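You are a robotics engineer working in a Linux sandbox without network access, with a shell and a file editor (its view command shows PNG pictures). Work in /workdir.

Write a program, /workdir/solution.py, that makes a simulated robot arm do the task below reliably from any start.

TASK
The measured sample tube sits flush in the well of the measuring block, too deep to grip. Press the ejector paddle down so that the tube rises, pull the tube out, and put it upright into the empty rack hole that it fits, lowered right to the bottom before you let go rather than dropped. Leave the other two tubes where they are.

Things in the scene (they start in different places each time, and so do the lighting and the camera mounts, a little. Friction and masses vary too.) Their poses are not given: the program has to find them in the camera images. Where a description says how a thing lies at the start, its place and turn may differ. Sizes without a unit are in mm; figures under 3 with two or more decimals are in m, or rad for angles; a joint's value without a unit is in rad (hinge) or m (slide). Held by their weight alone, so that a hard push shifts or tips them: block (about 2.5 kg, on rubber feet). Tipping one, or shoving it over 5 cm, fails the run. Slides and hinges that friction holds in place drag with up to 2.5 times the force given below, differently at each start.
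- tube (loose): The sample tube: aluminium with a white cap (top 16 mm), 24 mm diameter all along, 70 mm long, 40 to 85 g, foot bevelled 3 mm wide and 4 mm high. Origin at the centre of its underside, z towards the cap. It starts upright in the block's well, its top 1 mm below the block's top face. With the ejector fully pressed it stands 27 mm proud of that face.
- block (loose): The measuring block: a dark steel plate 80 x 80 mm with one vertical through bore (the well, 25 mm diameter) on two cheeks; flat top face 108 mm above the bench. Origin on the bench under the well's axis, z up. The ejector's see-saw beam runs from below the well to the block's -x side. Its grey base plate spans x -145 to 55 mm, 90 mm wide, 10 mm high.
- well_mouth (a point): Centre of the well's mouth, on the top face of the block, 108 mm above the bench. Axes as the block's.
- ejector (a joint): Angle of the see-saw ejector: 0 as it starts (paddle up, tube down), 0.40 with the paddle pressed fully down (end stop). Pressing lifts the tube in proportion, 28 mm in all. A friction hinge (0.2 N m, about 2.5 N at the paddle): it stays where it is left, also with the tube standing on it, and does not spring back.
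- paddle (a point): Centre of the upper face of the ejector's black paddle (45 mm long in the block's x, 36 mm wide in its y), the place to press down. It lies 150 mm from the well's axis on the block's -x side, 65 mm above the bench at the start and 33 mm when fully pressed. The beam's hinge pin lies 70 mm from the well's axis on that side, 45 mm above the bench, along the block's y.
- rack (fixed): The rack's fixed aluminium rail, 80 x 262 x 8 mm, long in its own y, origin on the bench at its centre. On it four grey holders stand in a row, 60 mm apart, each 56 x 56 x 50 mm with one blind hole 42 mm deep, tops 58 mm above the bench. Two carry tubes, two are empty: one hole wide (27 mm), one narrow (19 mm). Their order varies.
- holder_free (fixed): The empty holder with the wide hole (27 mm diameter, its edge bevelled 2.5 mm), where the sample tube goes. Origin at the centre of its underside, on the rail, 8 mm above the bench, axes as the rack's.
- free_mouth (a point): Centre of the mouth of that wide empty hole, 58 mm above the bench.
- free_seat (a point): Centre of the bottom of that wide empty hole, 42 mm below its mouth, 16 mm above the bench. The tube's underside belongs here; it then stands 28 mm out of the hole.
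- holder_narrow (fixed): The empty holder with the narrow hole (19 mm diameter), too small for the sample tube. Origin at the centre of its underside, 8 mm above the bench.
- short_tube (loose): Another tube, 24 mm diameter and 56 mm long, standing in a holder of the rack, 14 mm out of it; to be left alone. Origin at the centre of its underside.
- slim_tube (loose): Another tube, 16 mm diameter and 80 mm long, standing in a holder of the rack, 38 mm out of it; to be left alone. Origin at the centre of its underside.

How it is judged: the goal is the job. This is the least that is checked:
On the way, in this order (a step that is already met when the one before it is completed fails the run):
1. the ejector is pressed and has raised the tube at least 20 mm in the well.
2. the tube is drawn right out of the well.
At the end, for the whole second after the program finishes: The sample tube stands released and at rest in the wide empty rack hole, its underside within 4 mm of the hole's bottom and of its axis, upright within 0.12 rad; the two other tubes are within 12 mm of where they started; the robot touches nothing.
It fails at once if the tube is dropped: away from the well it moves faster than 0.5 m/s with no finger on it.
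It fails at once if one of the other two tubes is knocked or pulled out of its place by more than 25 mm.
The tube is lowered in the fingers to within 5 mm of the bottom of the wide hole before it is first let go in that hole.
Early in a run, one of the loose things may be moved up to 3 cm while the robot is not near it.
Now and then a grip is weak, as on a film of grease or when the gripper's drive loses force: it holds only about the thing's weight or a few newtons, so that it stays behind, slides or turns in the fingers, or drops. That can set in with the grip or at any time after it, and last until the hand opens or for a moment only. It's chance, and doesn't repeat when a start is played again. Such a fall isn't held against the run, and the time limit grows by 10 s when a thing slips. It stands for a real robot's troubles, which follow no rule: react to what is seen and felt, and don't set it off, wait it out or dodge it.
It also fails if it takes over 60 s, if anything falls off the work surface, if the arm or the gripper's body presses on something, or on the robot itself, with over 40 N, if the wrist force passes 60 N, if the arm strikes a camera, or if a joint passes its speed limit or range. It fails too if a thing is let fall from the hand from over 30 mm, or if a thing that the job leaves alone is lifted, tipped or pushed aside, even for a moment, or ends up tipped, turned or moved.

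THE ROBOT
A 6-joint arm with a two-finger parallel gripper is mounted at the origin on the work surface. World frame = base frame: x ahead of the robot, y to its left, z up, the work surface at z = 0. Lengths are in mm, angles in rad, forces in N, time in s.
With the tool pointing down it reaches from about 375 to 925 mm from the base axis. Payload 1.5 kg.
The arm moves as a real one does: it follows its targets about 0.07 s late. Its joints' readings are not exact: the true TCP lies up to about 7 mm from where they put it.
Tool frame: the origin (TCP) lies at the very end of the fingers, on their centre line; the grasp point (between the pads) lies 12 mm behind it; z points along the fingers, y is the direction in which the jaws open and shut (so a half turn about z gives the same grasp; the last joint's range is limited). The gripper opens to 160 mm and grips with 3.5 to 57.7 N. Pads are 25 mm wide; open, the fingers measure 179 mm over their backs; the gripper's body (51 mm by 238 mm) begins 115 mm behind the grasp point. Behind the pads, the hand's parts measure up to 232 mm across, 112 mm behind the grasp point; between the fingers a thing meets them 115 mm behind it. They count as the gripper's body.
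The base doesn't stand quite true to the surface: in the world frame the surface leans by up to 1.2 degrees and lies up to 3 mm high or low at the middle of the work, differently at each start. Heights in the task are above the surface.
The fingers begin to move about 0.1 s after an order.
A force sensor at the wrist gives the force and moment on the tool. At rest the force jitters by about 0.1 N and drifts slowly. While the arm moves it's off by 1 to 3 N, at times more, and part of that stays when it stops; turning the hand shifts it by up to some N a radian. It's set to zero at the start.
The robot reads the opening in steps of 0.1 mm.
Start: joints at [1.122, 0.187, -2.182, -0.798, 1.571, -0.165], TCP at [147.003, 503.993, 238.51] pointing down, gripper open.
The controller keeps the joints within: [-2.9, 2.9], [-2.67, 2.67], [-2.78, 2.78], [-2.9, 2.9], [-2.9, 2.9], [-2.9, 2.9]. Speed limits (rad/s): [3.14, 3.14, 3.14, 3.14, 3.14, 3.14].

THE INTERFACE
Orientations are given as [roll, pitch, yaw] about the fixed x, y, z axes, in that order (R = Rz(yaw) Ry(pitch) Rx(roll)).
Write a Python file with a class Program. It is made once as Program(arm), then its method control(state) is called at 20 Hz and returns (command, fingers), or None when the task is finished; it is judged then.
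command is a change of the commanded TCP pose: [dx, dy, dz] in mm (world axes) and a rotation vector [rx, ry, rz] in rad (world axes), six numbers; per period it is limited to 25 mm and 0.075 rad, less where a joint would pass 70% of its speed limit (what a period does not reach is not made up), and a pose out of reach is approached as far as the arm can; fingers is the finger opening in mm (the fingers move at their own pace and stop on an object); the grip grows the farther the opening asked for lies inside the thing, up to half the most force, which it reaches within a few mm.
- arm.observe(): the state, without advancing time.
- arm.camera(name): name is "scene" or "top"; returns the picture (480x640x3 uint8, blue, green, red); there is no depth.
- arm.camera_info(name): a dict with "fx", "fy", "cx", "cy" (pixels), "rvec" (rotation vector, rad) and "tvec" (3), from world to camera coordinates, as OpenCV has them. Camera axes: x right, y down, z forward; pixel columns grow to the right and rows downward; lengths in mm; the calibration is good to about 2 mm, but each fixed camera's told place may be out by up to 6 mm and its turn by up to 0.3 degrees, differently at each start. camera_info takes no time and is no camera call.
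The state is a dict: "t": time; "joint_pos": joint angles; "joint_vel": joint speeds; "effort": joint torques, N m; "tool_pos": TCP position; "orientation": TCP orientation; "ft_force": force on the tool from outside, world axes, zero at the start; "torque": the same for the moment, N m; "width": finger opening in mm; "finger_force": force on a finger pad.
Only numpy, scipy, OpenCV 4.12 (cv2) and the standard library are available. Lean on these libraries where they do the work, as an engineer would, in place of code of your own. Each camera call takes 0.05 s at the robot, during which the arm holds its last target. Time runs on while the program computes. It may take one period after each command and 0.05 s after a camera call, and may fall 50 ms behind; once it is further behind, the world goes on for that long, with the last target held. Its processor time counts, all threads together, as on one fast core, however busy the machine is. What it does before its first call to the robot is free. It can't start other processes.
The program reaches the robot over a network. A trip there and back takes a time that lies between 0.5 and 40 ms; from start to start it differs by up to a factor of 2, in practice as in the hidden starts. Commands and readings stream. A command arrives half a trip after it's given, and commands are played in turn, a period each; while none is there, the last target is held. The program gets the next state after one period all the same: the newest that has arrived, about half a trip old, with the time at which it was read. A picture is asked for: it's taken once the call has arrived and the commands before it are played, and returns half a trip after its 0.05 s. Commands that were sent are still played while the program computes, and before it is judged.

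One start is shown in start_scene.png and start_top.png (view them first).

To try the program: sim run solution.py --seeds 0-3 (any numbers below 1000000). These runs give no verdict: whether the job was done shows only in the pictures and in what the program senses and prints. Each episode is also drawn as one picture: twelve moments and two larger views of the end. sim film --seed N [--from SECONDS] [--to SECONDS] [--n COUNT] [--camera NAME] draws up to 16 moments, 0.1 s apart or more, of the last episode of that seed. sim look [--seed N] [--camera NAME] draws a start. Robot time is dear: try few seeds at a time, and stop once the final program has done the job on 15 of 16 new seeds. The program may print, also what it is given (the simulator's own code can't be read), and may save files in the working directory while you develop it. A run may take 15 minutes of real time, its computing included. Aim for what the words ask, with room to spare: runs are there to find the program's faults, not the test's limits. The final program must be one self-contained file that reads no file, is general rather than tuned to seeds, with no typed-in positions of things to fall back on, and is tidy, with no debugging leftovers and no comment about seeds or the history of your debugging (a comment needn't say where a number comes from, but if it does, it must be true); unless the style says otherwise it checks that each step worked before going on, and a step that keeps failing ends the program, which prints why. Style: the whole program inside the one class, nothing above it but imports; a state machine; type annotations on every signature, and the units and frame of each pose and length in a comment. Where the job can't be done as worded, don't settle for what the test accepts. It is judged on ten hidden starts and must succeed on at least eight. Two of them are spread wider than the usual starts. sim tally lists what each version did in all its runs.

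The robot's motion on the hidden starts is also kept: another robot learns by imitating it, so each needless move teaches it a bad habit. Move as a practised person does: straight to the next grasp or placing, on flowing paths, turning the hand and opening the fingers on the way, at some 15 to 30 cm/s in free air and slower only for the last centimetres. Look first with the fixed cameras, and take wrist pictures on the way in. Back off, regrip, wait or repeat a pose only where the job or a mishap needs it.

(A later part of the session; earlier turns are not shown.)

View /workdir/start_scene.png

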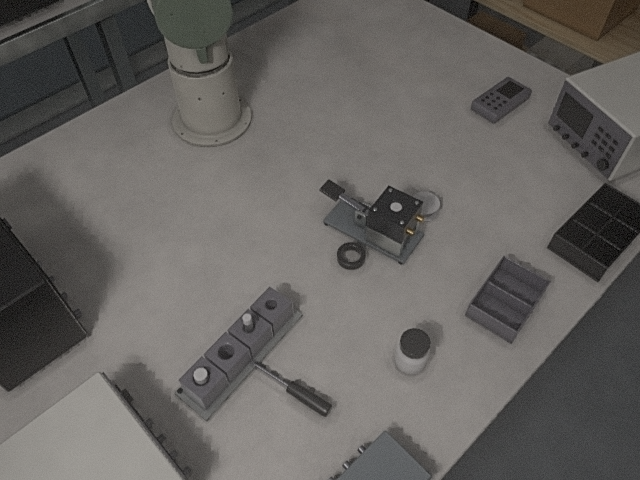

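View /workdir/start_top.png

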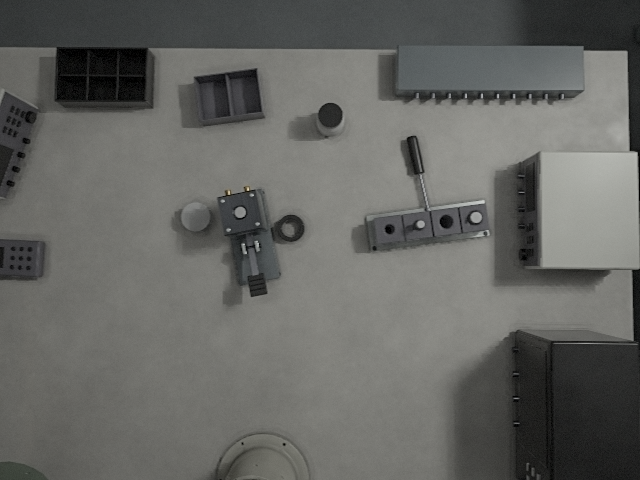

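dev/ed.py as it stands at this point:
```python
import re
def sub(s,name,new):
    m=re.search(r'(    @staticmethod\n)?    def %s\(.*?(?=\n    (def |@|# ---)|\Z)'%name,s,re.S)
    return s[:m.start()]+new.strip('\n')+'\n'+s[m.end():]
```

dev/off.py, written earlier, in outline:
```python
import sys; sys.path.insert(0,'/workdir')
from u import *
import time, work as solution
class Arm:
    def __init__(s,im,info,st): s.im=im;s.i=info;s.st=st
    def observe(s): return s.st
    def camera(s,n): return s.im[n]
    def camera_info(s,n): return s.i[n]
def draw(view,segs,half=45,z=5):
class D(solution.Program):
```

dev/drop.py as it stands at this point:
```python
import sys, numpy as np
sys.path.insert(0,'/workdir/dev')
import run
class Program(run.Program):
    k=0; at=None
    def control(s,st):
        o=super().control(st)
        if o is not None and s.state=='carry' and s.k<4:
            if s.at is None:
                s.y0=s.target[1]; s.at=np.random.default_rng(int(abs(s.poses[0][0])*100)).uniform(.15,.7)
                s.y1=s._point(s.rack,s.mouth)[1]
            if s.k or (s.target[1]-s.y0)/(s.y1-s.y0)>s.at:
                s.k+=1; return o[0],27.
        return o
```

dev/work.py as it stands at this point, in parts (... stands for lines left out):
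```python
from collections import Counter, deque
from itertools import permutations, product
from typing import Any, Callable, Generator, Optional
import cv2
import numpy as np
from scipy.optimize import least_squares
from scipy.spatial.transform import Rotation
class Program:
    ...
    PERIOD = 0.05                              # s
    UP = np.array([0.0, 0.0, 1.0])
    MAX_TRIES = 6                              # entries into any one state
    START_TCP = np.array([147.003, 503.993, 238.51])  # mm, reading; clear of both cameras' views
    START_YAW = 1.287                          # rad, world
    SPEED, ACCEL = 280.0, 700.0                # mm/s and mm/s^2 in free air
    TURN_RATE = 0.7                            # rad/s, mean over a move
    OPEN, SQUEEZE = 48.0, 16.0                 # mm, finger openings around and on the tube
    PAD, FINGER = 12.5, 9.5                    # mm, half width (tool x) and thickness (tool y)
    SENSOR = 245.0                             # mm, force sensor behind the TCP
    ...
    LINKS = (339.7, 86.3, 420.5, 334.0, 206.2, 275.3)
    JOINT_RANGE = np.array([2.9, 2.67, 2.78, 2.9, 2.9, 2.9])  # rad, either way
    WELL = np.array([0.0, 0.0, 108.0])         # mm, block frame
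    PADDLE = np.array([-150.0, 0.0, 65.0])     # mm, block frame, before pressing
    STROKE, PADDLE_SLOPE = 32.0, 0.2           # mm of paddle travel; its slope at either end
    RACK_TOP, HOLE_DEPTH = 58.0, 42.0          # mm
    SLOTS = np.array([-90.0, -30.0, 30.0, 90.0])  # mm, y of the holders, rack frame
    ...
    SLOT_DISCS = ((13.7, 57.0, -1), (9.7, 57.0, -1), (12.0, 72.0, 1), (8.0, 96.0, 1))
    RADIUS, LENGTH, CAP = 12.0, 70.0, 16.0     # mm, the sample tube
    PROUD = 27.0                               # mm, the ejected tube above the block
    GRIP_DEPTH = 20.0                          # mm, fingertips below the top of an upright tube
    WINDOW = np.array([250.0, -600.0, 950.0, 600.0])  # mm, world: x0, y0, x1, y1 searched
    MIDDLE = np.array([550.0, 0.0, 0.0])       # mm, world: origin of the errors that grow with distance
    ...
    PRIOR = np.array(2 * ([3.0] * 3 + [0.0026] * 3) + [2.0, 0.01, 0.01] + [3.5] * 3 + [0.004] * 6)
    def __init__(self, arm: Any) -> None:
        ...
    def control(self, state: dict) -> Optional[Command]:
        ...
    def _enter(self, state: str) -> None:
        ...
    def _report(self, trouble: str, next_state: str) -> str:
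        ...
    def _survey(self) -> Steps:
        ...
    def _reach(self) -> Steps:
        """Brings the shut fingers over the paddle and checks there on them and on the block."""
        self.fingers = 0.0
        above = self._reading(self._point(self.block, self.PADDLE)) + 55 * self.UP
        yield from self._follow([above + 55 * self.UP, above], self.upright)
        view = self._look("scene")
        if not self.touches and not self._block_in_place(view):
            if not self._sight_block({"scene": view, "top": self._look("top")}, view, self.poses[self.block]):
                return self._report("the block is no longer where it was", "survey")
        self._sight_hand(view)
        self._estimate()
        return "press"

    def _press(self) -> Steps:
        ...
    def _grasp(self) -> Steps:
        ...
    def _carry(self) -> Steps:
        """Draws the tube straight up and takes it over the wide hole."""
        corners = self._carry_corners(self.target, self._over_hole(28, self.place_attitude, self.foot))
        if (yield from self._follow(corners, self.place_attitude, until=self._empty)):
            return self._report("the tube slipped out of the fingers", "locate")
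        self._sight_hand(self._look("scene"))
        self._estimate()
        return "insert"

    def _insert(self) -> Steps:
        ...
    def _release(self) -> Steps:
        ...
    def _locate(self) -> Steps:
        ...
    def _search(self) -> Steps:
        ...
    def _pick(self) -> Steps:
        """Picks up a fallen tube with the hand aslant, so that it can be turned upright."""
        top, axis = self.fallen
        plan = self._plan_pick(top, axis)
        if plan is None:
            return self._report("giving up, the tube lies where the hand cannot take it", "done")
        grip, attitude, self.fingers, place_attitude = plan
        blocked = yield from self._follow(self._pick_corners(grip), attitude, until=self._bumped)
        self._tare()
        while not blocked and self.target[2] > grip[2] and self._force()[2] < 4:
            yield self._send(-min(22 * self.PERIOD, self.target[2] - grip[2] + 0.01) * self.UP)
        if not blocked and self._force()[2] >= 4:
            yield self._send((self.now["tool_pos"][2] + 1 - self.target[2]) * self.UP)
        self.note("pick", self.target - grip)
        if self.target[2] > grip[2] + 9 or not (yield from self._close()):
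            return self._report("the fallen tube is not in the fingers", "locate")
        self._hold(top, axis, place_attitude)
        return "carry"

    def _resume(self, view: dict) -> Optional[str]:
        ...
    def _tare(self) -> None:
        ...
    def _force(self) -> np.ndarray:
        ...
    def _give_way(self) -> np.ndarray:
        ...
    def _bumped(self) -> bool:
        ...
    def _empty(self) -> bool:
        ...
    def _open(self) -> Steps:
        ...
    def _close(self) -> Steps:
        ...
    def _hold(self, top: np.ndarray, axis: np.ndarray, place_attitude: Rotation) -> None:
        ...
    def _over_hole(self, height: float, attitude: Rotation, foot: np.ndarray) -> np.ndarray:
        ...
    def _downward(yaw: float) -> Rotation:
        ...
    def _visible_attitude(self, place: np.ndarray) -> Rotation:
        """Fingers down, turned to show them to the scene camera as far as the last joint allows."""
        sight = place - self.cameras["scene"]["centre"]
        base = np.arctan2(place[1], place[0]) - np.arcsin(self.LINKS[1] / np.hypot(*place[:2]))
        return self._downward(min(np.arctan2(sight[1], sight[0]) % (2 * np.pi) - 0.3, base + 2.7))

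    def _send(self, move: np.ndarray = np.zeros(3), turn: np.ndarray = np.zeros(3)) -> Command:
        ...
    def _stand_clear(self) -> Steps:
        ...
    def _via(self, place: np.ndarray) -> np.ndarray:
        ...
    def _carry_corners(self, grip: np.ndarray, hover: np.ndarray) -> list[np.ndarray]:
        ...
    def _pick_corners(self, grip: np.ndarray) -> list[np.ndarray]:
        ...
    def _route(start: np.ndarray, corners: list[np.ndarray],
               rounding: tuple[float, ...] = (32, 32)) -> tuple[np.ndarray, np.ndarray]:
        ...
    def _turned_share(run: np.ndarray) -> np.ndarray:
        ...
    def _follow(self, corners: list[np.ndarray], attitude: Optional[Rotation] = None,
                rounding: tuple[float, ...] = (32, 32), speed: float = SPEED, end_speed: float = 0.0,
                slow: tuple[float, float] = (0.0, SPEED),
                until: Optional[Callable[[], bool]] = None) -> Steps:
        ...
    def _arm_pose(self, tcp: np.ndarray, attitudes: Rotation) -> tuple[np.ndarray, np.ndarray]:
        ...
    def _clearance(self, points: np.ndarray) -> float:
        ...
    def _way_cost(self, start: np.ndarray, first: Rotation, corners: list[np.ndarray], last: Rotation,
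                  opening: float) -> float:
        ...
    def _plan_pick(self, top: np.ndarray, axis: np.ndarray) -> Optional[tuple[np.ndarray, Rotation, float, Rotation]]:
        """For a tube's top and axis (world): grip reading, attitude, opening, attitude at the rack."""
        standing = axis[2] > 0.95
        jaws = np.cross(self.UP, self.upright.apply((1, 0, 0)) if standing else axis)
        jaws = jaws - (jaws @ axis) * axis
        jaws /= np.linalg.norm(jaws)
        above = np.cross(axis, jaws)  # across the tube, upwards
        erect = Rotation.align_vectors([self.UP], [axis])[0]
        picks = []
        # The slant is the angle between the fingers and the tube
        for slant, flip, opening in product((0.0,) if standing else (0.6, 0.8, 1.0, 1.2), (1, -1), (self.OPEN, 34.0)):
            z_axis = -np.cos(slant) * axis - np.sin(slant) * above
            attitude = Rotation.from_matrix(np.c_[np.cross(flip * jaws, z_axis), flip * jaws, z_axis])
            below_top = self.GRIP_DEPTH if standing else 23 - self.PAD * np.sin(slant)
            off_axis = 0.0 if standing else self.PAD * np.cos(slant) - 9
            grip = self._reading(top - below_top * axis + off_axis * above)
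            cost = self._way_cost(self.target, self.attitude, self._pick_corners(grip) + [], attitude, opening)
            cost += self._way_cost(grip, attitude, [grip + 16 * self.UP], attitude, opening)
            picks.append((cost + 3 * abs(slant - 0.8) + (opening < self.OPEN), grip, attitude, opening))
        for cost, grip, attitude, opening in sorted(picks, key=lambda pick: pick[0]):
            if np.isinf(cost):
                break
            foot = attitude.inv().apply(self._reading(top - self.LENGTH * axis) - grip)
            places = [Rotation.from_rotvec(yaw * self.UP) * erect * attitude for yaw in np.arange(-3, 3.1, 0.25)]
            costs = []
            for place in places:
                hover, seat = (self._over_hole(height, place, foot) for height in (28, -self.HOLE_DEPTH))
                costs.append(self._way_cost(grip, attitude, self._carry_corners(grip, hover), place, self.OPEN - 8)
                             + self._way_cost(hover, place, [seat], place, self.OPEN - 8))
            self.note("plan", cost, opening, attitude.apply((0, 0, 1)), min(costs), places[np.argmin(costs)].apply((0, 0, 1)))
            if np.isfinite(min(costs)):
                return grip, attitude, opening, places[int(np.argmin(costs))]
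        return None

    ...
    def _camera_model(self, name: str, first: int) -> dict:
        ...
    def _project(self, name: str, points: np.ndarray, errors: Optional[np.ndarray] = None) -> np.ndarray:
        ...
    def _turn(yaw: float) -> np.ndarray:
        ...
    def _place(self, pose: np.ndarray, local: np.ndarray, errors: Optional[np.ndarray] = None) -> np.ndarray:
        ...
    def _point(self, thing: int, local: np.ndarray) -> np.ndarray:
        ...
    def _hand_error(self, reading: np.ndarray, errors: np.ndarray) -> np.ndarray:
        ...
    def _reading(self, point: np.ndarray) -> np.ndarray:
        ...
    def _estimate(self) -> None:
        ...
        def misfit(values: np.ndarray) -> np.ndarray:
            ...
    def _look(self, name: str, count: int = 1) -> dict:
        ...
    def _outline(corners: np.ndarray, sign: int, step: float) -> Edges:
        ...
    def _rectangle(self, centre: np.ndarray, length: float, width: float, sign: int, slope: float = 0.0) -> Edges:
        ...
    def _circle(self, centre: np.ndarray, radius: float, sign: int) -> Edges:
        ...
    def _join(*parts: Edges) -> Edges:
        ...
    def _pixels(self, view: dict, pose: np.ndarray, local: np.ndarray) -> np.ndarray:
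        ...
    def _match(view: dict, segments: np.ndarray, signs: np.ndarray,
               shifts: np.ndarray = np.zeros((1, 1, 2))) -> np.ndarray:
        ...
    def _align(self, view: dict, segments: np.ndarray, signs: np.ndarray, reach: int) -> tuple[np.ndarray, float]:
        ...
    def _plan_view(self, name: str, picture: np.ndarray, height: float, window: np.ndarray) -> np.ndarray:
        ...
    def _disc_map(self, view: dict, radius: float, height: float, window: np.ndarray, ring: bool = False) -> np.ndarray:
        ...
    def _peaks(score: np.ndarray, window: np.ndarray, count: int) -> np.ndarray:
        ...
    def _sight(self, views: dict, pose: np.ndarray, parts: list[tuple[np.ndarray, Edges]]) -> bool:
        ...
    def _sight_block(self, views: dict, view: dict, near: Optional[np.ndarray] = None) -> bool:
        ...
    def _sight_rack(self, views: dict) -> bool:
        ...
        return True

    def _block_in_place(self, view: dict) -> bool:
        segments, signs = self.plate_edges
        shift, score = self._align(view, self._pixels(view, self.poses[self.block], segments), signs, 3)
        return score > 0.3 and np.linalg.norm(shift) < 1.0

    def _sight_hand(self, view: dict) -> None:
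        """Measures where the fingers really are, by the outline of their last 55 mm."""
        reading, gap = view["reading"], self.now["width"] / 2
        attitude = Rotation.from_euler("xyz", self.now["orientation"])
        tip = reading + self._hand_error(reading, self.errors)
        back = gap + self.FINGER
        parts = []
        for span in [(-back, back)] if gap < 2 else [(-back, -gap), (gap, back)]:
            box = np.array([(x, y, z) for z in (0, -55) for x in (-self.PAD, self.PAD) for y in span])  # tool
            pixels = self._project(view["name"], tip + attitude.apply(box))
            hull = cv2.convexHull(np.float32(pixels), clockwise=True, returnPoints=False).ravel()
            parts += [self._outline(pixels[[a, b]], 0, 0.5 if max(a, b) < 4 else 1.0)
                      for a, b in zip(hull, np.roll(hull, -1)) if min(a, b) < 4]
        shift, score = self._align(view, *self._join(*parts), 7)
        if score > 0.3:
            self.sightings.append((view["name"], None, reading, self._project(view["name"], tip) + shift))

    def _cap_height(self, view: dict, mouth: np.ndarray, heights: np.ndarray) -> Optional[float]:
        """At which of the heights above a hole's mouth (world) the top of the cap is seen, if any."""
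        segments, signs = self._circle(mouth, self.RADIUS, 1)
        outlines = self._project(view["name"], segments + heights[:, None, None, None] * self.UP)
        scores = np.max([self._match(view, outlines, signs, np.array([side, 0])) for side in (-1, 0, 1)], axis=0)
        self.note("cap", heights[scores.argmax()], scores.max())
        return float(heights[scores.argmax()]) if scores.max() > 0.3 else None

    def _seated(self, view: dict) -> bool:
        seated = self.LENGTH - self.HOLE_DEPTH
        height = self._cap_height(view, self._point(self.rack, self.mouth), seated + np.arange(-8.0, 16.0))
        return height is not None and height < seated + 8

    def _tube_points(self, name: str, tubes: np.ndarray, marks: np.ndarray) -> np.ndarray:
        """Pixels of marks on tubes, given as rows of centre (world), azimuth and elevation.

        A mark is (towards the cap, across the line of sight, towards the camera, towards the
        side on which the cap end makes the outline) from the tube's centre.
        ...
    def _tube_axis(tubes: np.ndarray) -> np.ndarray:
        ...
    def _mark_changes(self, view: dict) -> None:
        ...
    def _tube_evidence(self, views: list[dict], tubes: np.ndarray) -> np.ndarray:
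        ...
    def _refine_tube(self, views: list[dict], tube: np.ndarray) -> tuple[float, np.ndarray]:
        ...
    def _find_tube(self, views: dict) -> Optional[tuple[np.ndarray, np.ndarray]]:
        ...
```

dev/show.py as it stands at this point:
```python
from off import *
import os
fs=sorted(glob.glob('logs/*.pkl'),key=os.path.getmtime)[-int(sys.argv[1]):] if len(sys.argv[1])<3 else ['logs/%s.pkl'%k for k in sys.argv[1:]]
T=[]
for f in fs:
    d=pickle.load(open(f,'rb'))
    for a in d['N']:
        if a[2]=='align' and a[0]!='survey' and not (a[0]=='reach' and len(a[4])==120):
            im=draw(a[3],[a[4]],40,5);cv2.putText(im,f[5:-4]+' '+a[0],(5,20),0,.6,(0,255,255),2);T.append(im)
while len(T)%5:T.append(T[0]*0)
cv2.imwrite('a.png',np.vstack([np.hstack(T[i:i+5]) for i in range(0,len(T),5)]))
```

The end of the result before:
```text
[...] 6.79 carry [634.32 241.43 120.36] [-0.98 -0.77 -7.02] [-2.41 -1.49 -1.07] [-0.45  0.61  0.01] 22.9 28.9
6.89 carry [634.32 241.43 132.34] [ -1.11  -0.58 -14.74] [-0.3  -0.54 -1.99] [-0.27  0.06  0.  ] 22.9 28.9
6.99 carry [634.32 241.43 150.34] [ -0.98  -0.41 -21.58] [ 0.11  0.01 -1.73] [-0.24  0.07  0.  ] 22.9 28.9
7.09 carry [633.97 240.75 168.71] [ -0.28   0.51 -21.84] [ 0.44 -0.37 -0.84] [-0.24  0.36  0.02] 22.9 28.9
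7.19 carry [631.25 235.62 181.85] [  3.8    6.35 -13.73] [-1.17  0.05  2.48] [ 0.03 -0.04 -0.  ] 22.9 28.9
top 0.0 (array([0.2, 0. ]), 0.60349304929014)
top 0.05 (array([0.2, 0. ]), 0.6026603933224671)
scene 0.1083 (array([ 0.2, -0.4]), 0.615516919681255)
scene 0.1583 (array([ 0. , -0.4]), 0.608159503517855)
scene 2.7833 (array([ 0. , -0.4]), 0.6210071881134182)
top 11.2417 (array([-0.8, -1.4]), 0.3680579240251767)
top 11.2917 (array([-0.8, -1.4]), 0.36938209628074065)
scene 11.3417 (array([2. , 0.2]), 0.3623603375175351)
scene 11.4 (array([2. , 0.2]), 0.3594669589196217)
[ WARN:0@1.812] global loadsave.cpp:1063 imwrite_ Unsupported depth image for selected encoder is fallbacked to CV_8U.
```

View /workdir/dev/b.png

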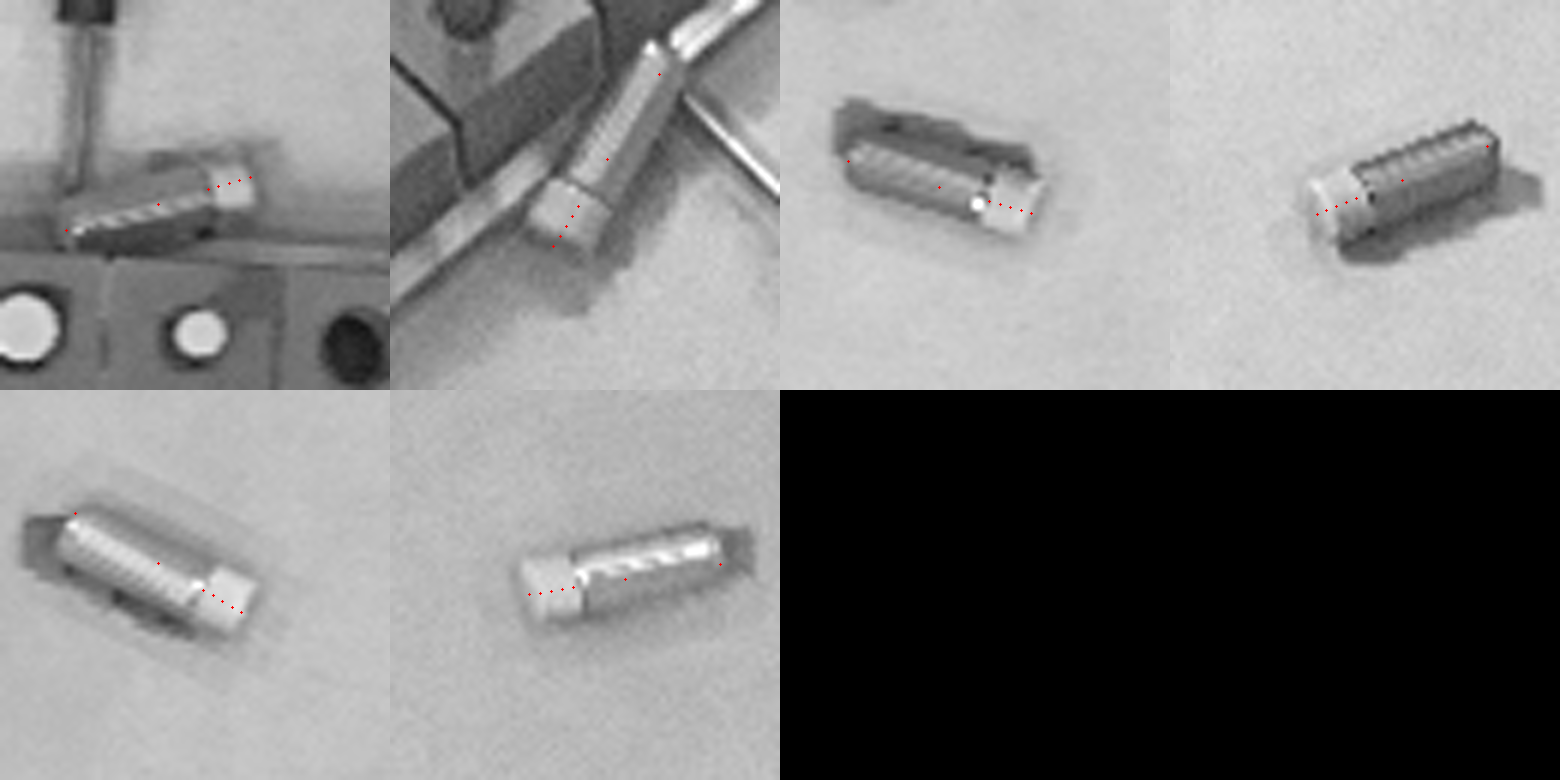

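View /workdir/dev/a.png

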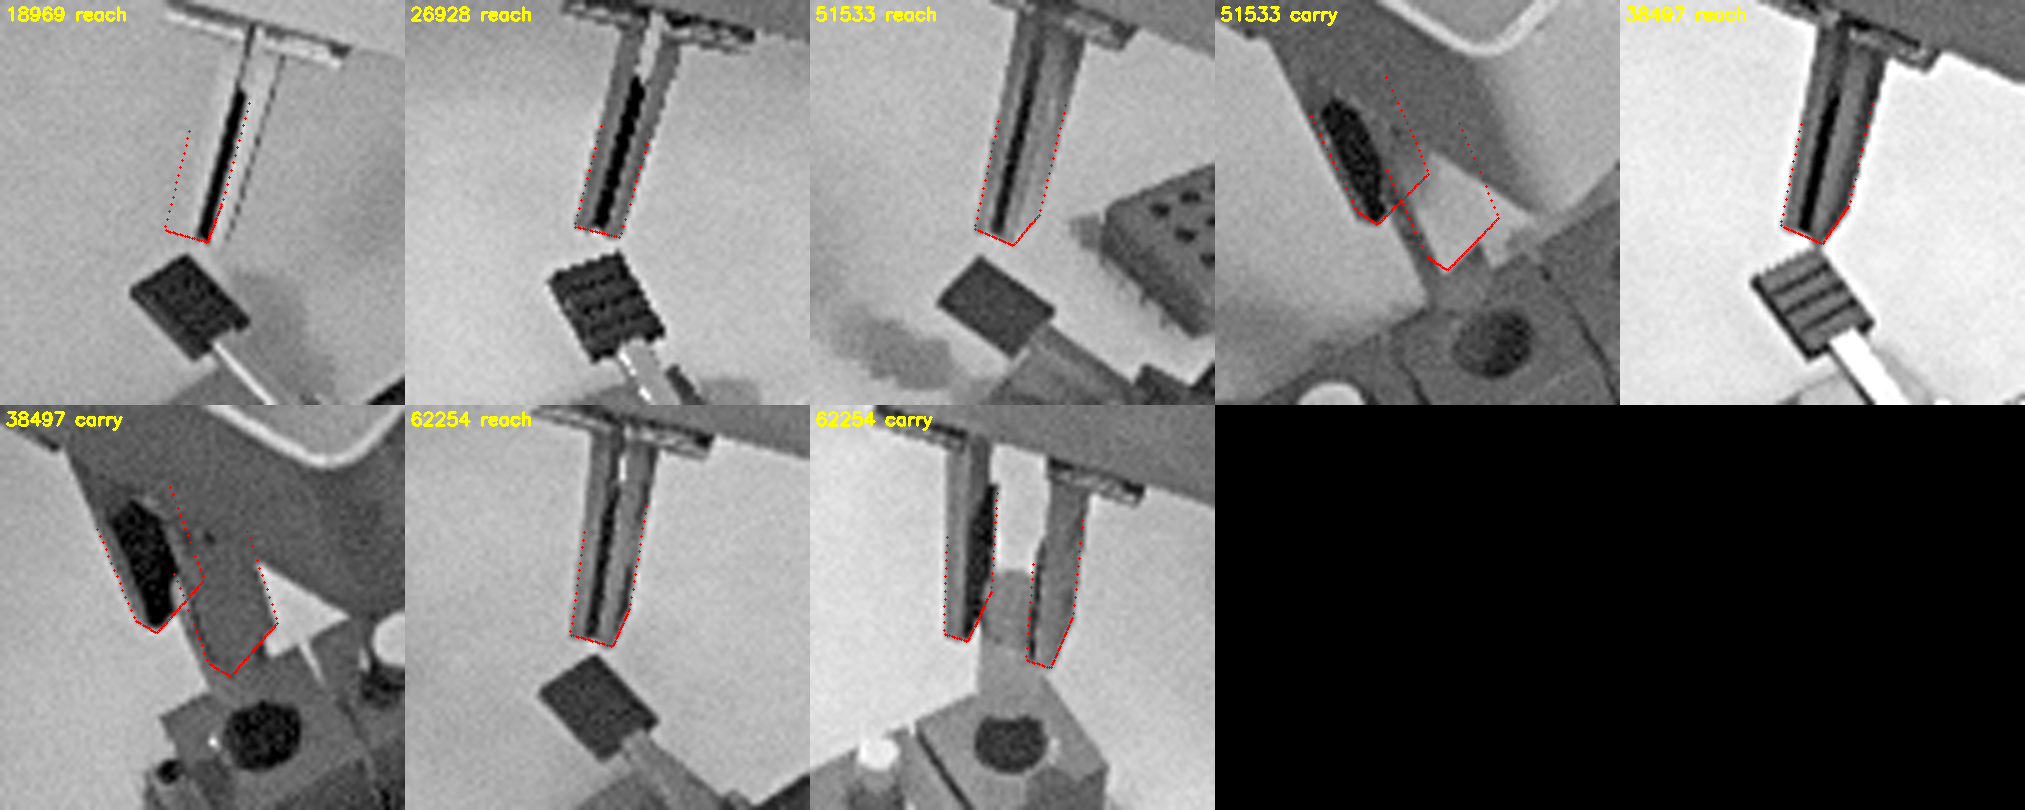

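```bash
cd /workdir/dev; python3 - <<'E'
from ed import sub
s=open('work.py').read()
s=sub(s,'_sight_hand','''
    def _sight_hand(self, view: dict) -> None:
        """Measures where the fingers really are, by the outline of their ends and black pads."""
        reading, gap = view["reading"], self.now["width"] / 2
        attitude = Rotation.from_euler("xyz", self.now["orientation"])
        tip = reading + self._hand_error(reading, self.errors)
        near_x, near_y, _ = np.sign(attitude.inv().apply(self.cameras[view["name"]]["centre"] - tip))

        def outline(xs: tuple[float, ...], ys: tuple[float, float], sign: int) -> tuple[Program.Edges, np.ndarray]:
            """Outline of a box (tool frame; y towards the camera) but for its upper end, and its hull."""
            box = np.array(list(product(xs, near_y * np.array(ys), (0, -50))))
            pixels = np.float32(self._project(view["name"], tip + attitude.apply(box)))
            hull = cv2.convexHull(pixels, clockwise=True, returnPoints=False).ravel()
            sides = [self._outline(pixels[[a, b]], sign, 0.5 if box[a, 2] == box[b, 2] else 1.0)
                     for a, b in zip(hull, np.roll(hull, -1)) if 0 in box[[a, b], 2]]
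            return self._join(*sides), pixels[hull]

        width, back, rubber = (-self.PAD, self.PAD), gap + self.FINGER, gap + 2.2
        if gap < 2:
            edges = self._join(outline(width, (-back, back), 0)[0],
                               outline((near_x * self.PAD,), (-rubber, rubber), -1)[0])
        else:
            near, cover = outline(width, (gap, back), 0)
            segments, signs = self._join(outline(width, (-back, -gap), 0)[0], outline(width, (-rubber, -gap), -1)[0])
            seen = np.array([cv2.pointPolygonTest(cover, point.tolist(), False) < 0 for point in segments.mean(axis=1)])
            edges = self._join(near, (segments[seen], signs[seen]))
        shift, score = self._align(view, *edges, 7)
        if score > 0.3:
            self.sightings.append((view["name"], None, reading, self._project(view["name"], tip) + shift))
''')
open('work.py','w').write(s)
E
cat > hd.py <<'E'
from off import *
T=[]
for f in sorted(glob.glob('logs/*.pkl'))[int(sys.argv[1]):int(sys.argv[2])]:
    d=pickle.load(open(f,'rb'))
    arm=Arm({n:im for n,im,a,b in d['pics'][:4]},d['I'],d['L'][0][0]);D.N=[];p=D(arm);p.control(arm.st)
    for st in('reach','carry'):
        a=[a for a in d['N'] if a[2]=='align' and a[0]==st]
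        if not a: continue
        pic=[x for x in d['pics'] if abs(x[3]['t']-a[-1][1])<1e-6][0]
        arm.im['scene']=pic[1];arm.st=pic[3];v=p._look('scene');v['reading']=(pic[2]['tool_pos']+pic[3]['tool_pos'])/2
        p._sight_hand(v);n=p.N[-1];p._estimate();print(f,st,n[3],'%.2f'%n[4],a[-1][5]);T.append(draw(v,[n[2]],28,5))
while len(T)%7:T.append(T[0]*0)
cv2.imwrite('a.png',np.vstack([np.hstack(T[i:i+7]) for i in range(0,len(T),7)]))
E
python3 hd.py 0 20
```

View /workdir/dev/a.png

```text
logs/18969.pkl reach [-0.4  0.4] 0.49 [-3.  -0.4]
logs/26928.pkl reach [-4.2 -1.8] 0.66 [-4.4 -1.4]
logs/38497.pkl reach [-2.  -0.2] 0.71 [-2.4  0.2]
logs/38497.pkl carry [-3.  -0.8] 0.45 [-2.2 -1. ]
logs/42066.pkl reach [-1.8 -0.2] 0.68 [0.4 0.2]
logs/42066.pkl carry [-1.6 -0.2] 0.58 [-1.  -0.4]
logs/43852.pkl reach [-0.2  0.2] 0.64 [0.  0.6]
logs/49927.pkl reach [1.  0.2] 0.68 [0.8 0.4]
logs/49927.pkl carry [-1.8 -1.8] 0.57 [-1.6 -1.8]
logs/51533.pkl reach [-1.2  1.4] 0.58 [-1.4  1.6]
logs/51533.pkl carry [-2.6 -3. ] 0.41 [-2.2 -3.4]
logs/62254.pkl reach [-2.   0.4] 0.65 [-1.8  0.8]
logs/62254.pkl carry [-1.4  0.2] 0.63 [-1.4 -0.2]
logs/75586.pkl reach [-1.6 -1.2] 0.60 [-1.4 -0.8]
logs/75586.pkl carry [-4.  -0.2] 0.64 [-3.6 -0.4]
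logs/75649.pkl reach [-1.4  1.4] 0.60 [-1.   1.6]
logs/75649.pkl carry [-1.6 -0.8] 0.61 [-1.4 -1. ]
logs/81117.pkl reach [ 0.2 -0.2] 0.66 [0. 0.]
logs/81117.pkl carry [-4.2 -1.4] 0.52 [-3.8 -1. ]
logs/89981.pkl reach [ 0.  -1.8] 0.69 [-0.2 -1.2]
logs/89981.pkl carry [-4.  -1.8] 0.52 [-3.6 -2. ]
logs/96530.pkl reach [ 0.2 -1.4] 0.69 [ 0.  -0.4]
logs/96530.pkl carry [-3.  -1.4] 0.58 [-1.4 -1.8]
```

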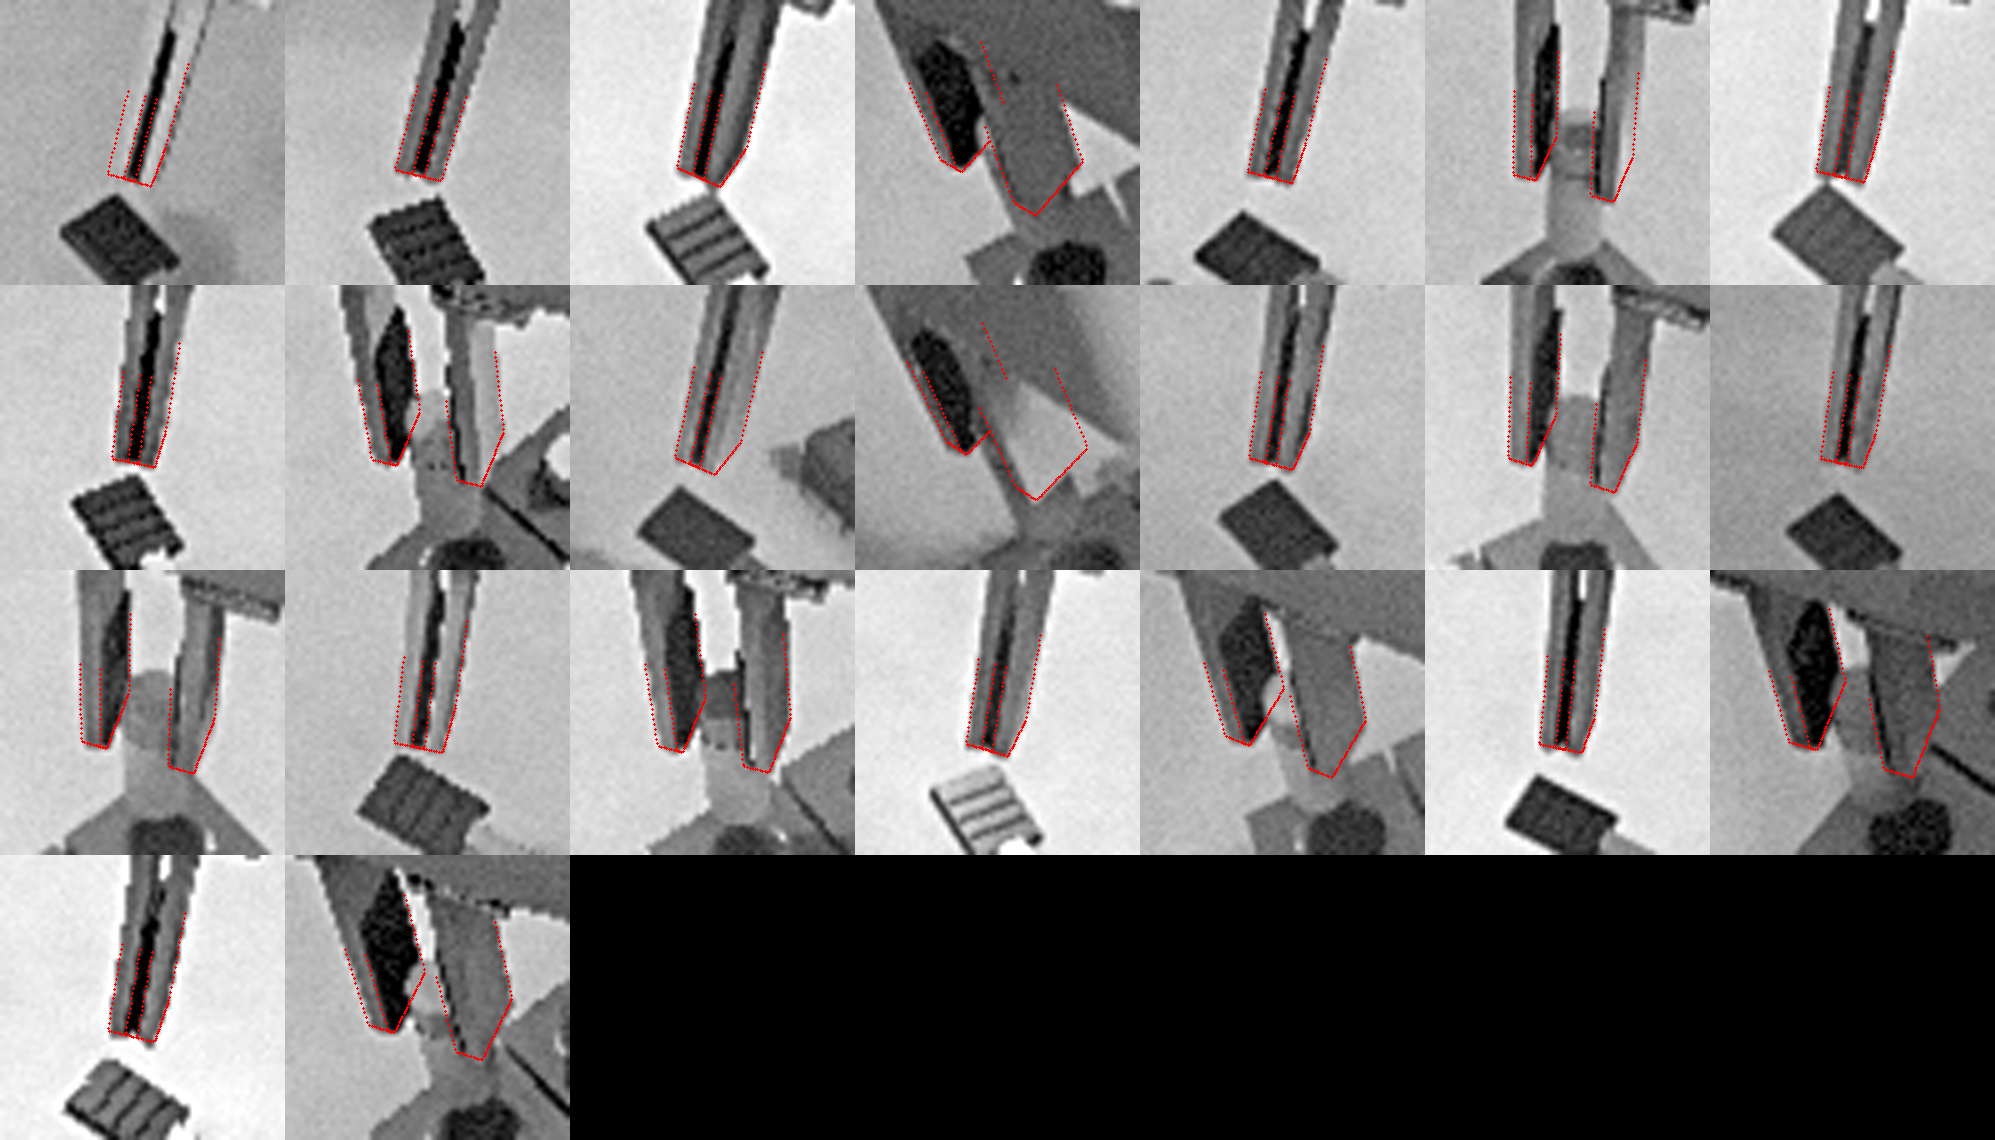

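```bash
cd /workdir/dev; python3 - <<'E'
s=open('work.py').read()
s=s.replace('''        near_x, near_y, _ = np.sign(attitude.inv().apply(self.cameras[view["name"]]["centre"] - tip))
''','''        sight = attitude.inv().apply(self.cameras[view["name"]]["centre"] - tip)  # tool frame
        if abs(sight[0]) < -0.22 * sight[2]:  # the gripper's body hides the fingers
            return
        near_x, near_y, _ = np.sign(sight)
''')
s=s.replace("box = np.array(list(product(xs, near_y * np.array(ys), (0, -50))))","end = -1.0 if sign else 0.0  # the pads stop short of the tips\n            box = np.array(list(product(xs, near_y * np.array(ys), (end, -50))))").replace("if 0 in box[[a, b], 2]]","if end in box[[a, b], 2]]")
s=s.replace("base + 2.7)","base + 2.78)").replace("self._pick_corners(grip) + []","self._pick_corners(grip)")
open('work.py','w').write(s)
E
cd ..; sim run dev/drop.py --seeds 11-14 | grep -v drawn
```

```text
seed 11: stopped at 60.00 s: out of time (60.0 s, 6.37 s of it while the program computed)
  peaks (forces smoothed over 0.04 s; joint_speed as a share of its limit): {'wrist_N': 18.43, 'joint_speed': 0.41}
  printed:
    8.9 s: the tube slipped out of the fingers
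    18.6 s: the fallen tube is not in the fingers
    28.9 s: the fallen tube is not in the fingers
    39.1 s: the fallen tube is not in the fingers
    49.4 s: the fallen tube is not in the fingers
    59.6 s: the fallen tube is not in the fingers
seed 12: ran (15.78 s, 1.45 s of it while the program computed)
  peaks (forces smoothed over 0.04 s; joint_speed as a share of its limit): {'wrist_N': 18.67, 'joint_speed': 0.42}
  printed:
    8.9 s: the tube slipped out of the fingers
    13.3 s: giving up, the tube lies where the hand cannot take it
    LOG 59257
    survey@0.0 reach@0.2 press@2.9 grasp@4.5 carry@6.7 locate@8.9 search@9.7 pick@13.3 done@13.3
      fit 4.8  align reach [-0.2 -0.4] 0.62
      align reach [-0.2  1.2] 0.45
      fit 4.9  press 66.61475062226508 63.84067374590824 32.07097991623499 13.840643180630607 [4.86 3.84 3.86 3.35 3.13 4.11 5.91 5.45]
      fit 5.2  grip [-0.14  0.03 -0.14] [-0.1   0.   49.86]
      cap 41.0 -0.04838323584383173
      cap 22.0 0.16828180480649343
      cap 36.0 -0.0430634705062341
      cap 22.0 0.15359515350052677
      tube 0.5163849697151629 [259.92 224.59   7.32   3.69   0.  ]
      tube 0.38472158911206095 [259.92 225.09   8.32   6.87   0.02]
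      tube 0.2529002286018857 [243.42 205.09  32.32  -0.38   1.28]
      tube 0.25196346900756367 [243.42 205.59  32.32   2.76   1.88]
      tube 0.11477475116226284 [653.92 273.09   9.6    2.91   0.  ]
      tube 0.03823825084805134 [647.42 267.59   9.6    5.63   0.  ]
seed 13: ran (35.08 s, 1.63 s of it while the program computed)
  peaks (forces smoothed over 0.04 s; joint_speed as a share of its limit): {'wrist_N': 19.92, 'joint_speed': 0.42}
  printed:
    8.9 s: the tube slipped out of the fingers
    25.1 s: the tube landed beside the hole
    26.8 s: the tube landed beside the hole
    28.5 s: the tube landed beside the hole
    30.2 s: the tube landed beside the hole
    32.0 s: the tube landed beside the hole
    33.7 s: the tube landed beside the hole
    33.7 s: giving up, the step 'insert' keeps failing
    LOG 7406
    survey@0.0 reach@0.2 press@3.1 grasp@4.7 carry@6.9 locate@8.9 search@9.7 pick@13.4 carry@20.6 insert@23.3 insert@25.1 insert@26.8 insert@28.5 insert@30.2 insert@32.0 insert@33.7
      fit 2.4  align reach [0. 0.] 0.71
      align reach [-0.2  0.2] 0.69
      fit 2.5  press 69.54606129052354 69.72909188378382 36.76726845890483 12.255325111296765 [4.61 3.1  3.62 3.52 3.01 2.83 2.69 2.66]
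      fit 2.5  grip [ 0.07  0.02 -0.02] [ 0.02 -0.   49.98]
      cap 30.0 0.07306128396376059
      cap 23.0 0.16951322713013017
      cap 30.0 0.07420777231230696
      cap 22.0 0.1596191885882287
      tube 0.4749998056310556 [ 608.01 -115.52   12.5     4.69    0.  ]
      tube 0.2845838493379043 [ 610.01 -115.52   12.5     7.65    0.  ]
      tube 0.2647578885672271 [610.01 -93.52  36.5    0.02   1.64]
      tube 0.26102738706061906 [611.01 -93.02  36.5    3.2    1.48]
      tube 0.16173092646250817 [631.01 -76.02  12.55   0.75   0.  ]
      tube 0.03177989202645579 [621.51 -65.52  12.55   3.79   0.  ]
      plan 1.7783274381003065 48.0 [ 0.02  0.7  -0.72] 1.5398803276454938 [-0.36 -0.62 -0.7 ]
      pick [ 0.    0.   -0.01]
      align carry [ 1.2 -2.4] 0.46
      fit 5.1  aim [  1.44  -4.02 -29.29]
      aim [  4.45   6.6  -18.68]
      aim [ -7.25 -14.09 -17.39]
      aim [ -2.23  10.58 -17.71]
      aim [ 14.43  -8.25 -18.79]
      aim [  1.37  16.67 -17.6 ]
seed 14: stopped at 60.00 s: out of time (60.0 s, 5.16 s of it while the program computed)
  peaks (forces smoothed over 0.04 s; joint_speed as a share of its limit): {'wrist_N': 19.02, 'joint_speed': 0.48}
  printed:
    8.8 s: the tube slipped out of the fingers
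    19.2 s: the fallen tube is not in the fingers
    31.3 s: the fallen tube is not in the fingers
    43.3 s: the fallen tube is not in the fingers
    55.3 s: the fallen tube is not in the fingers
4 run
```

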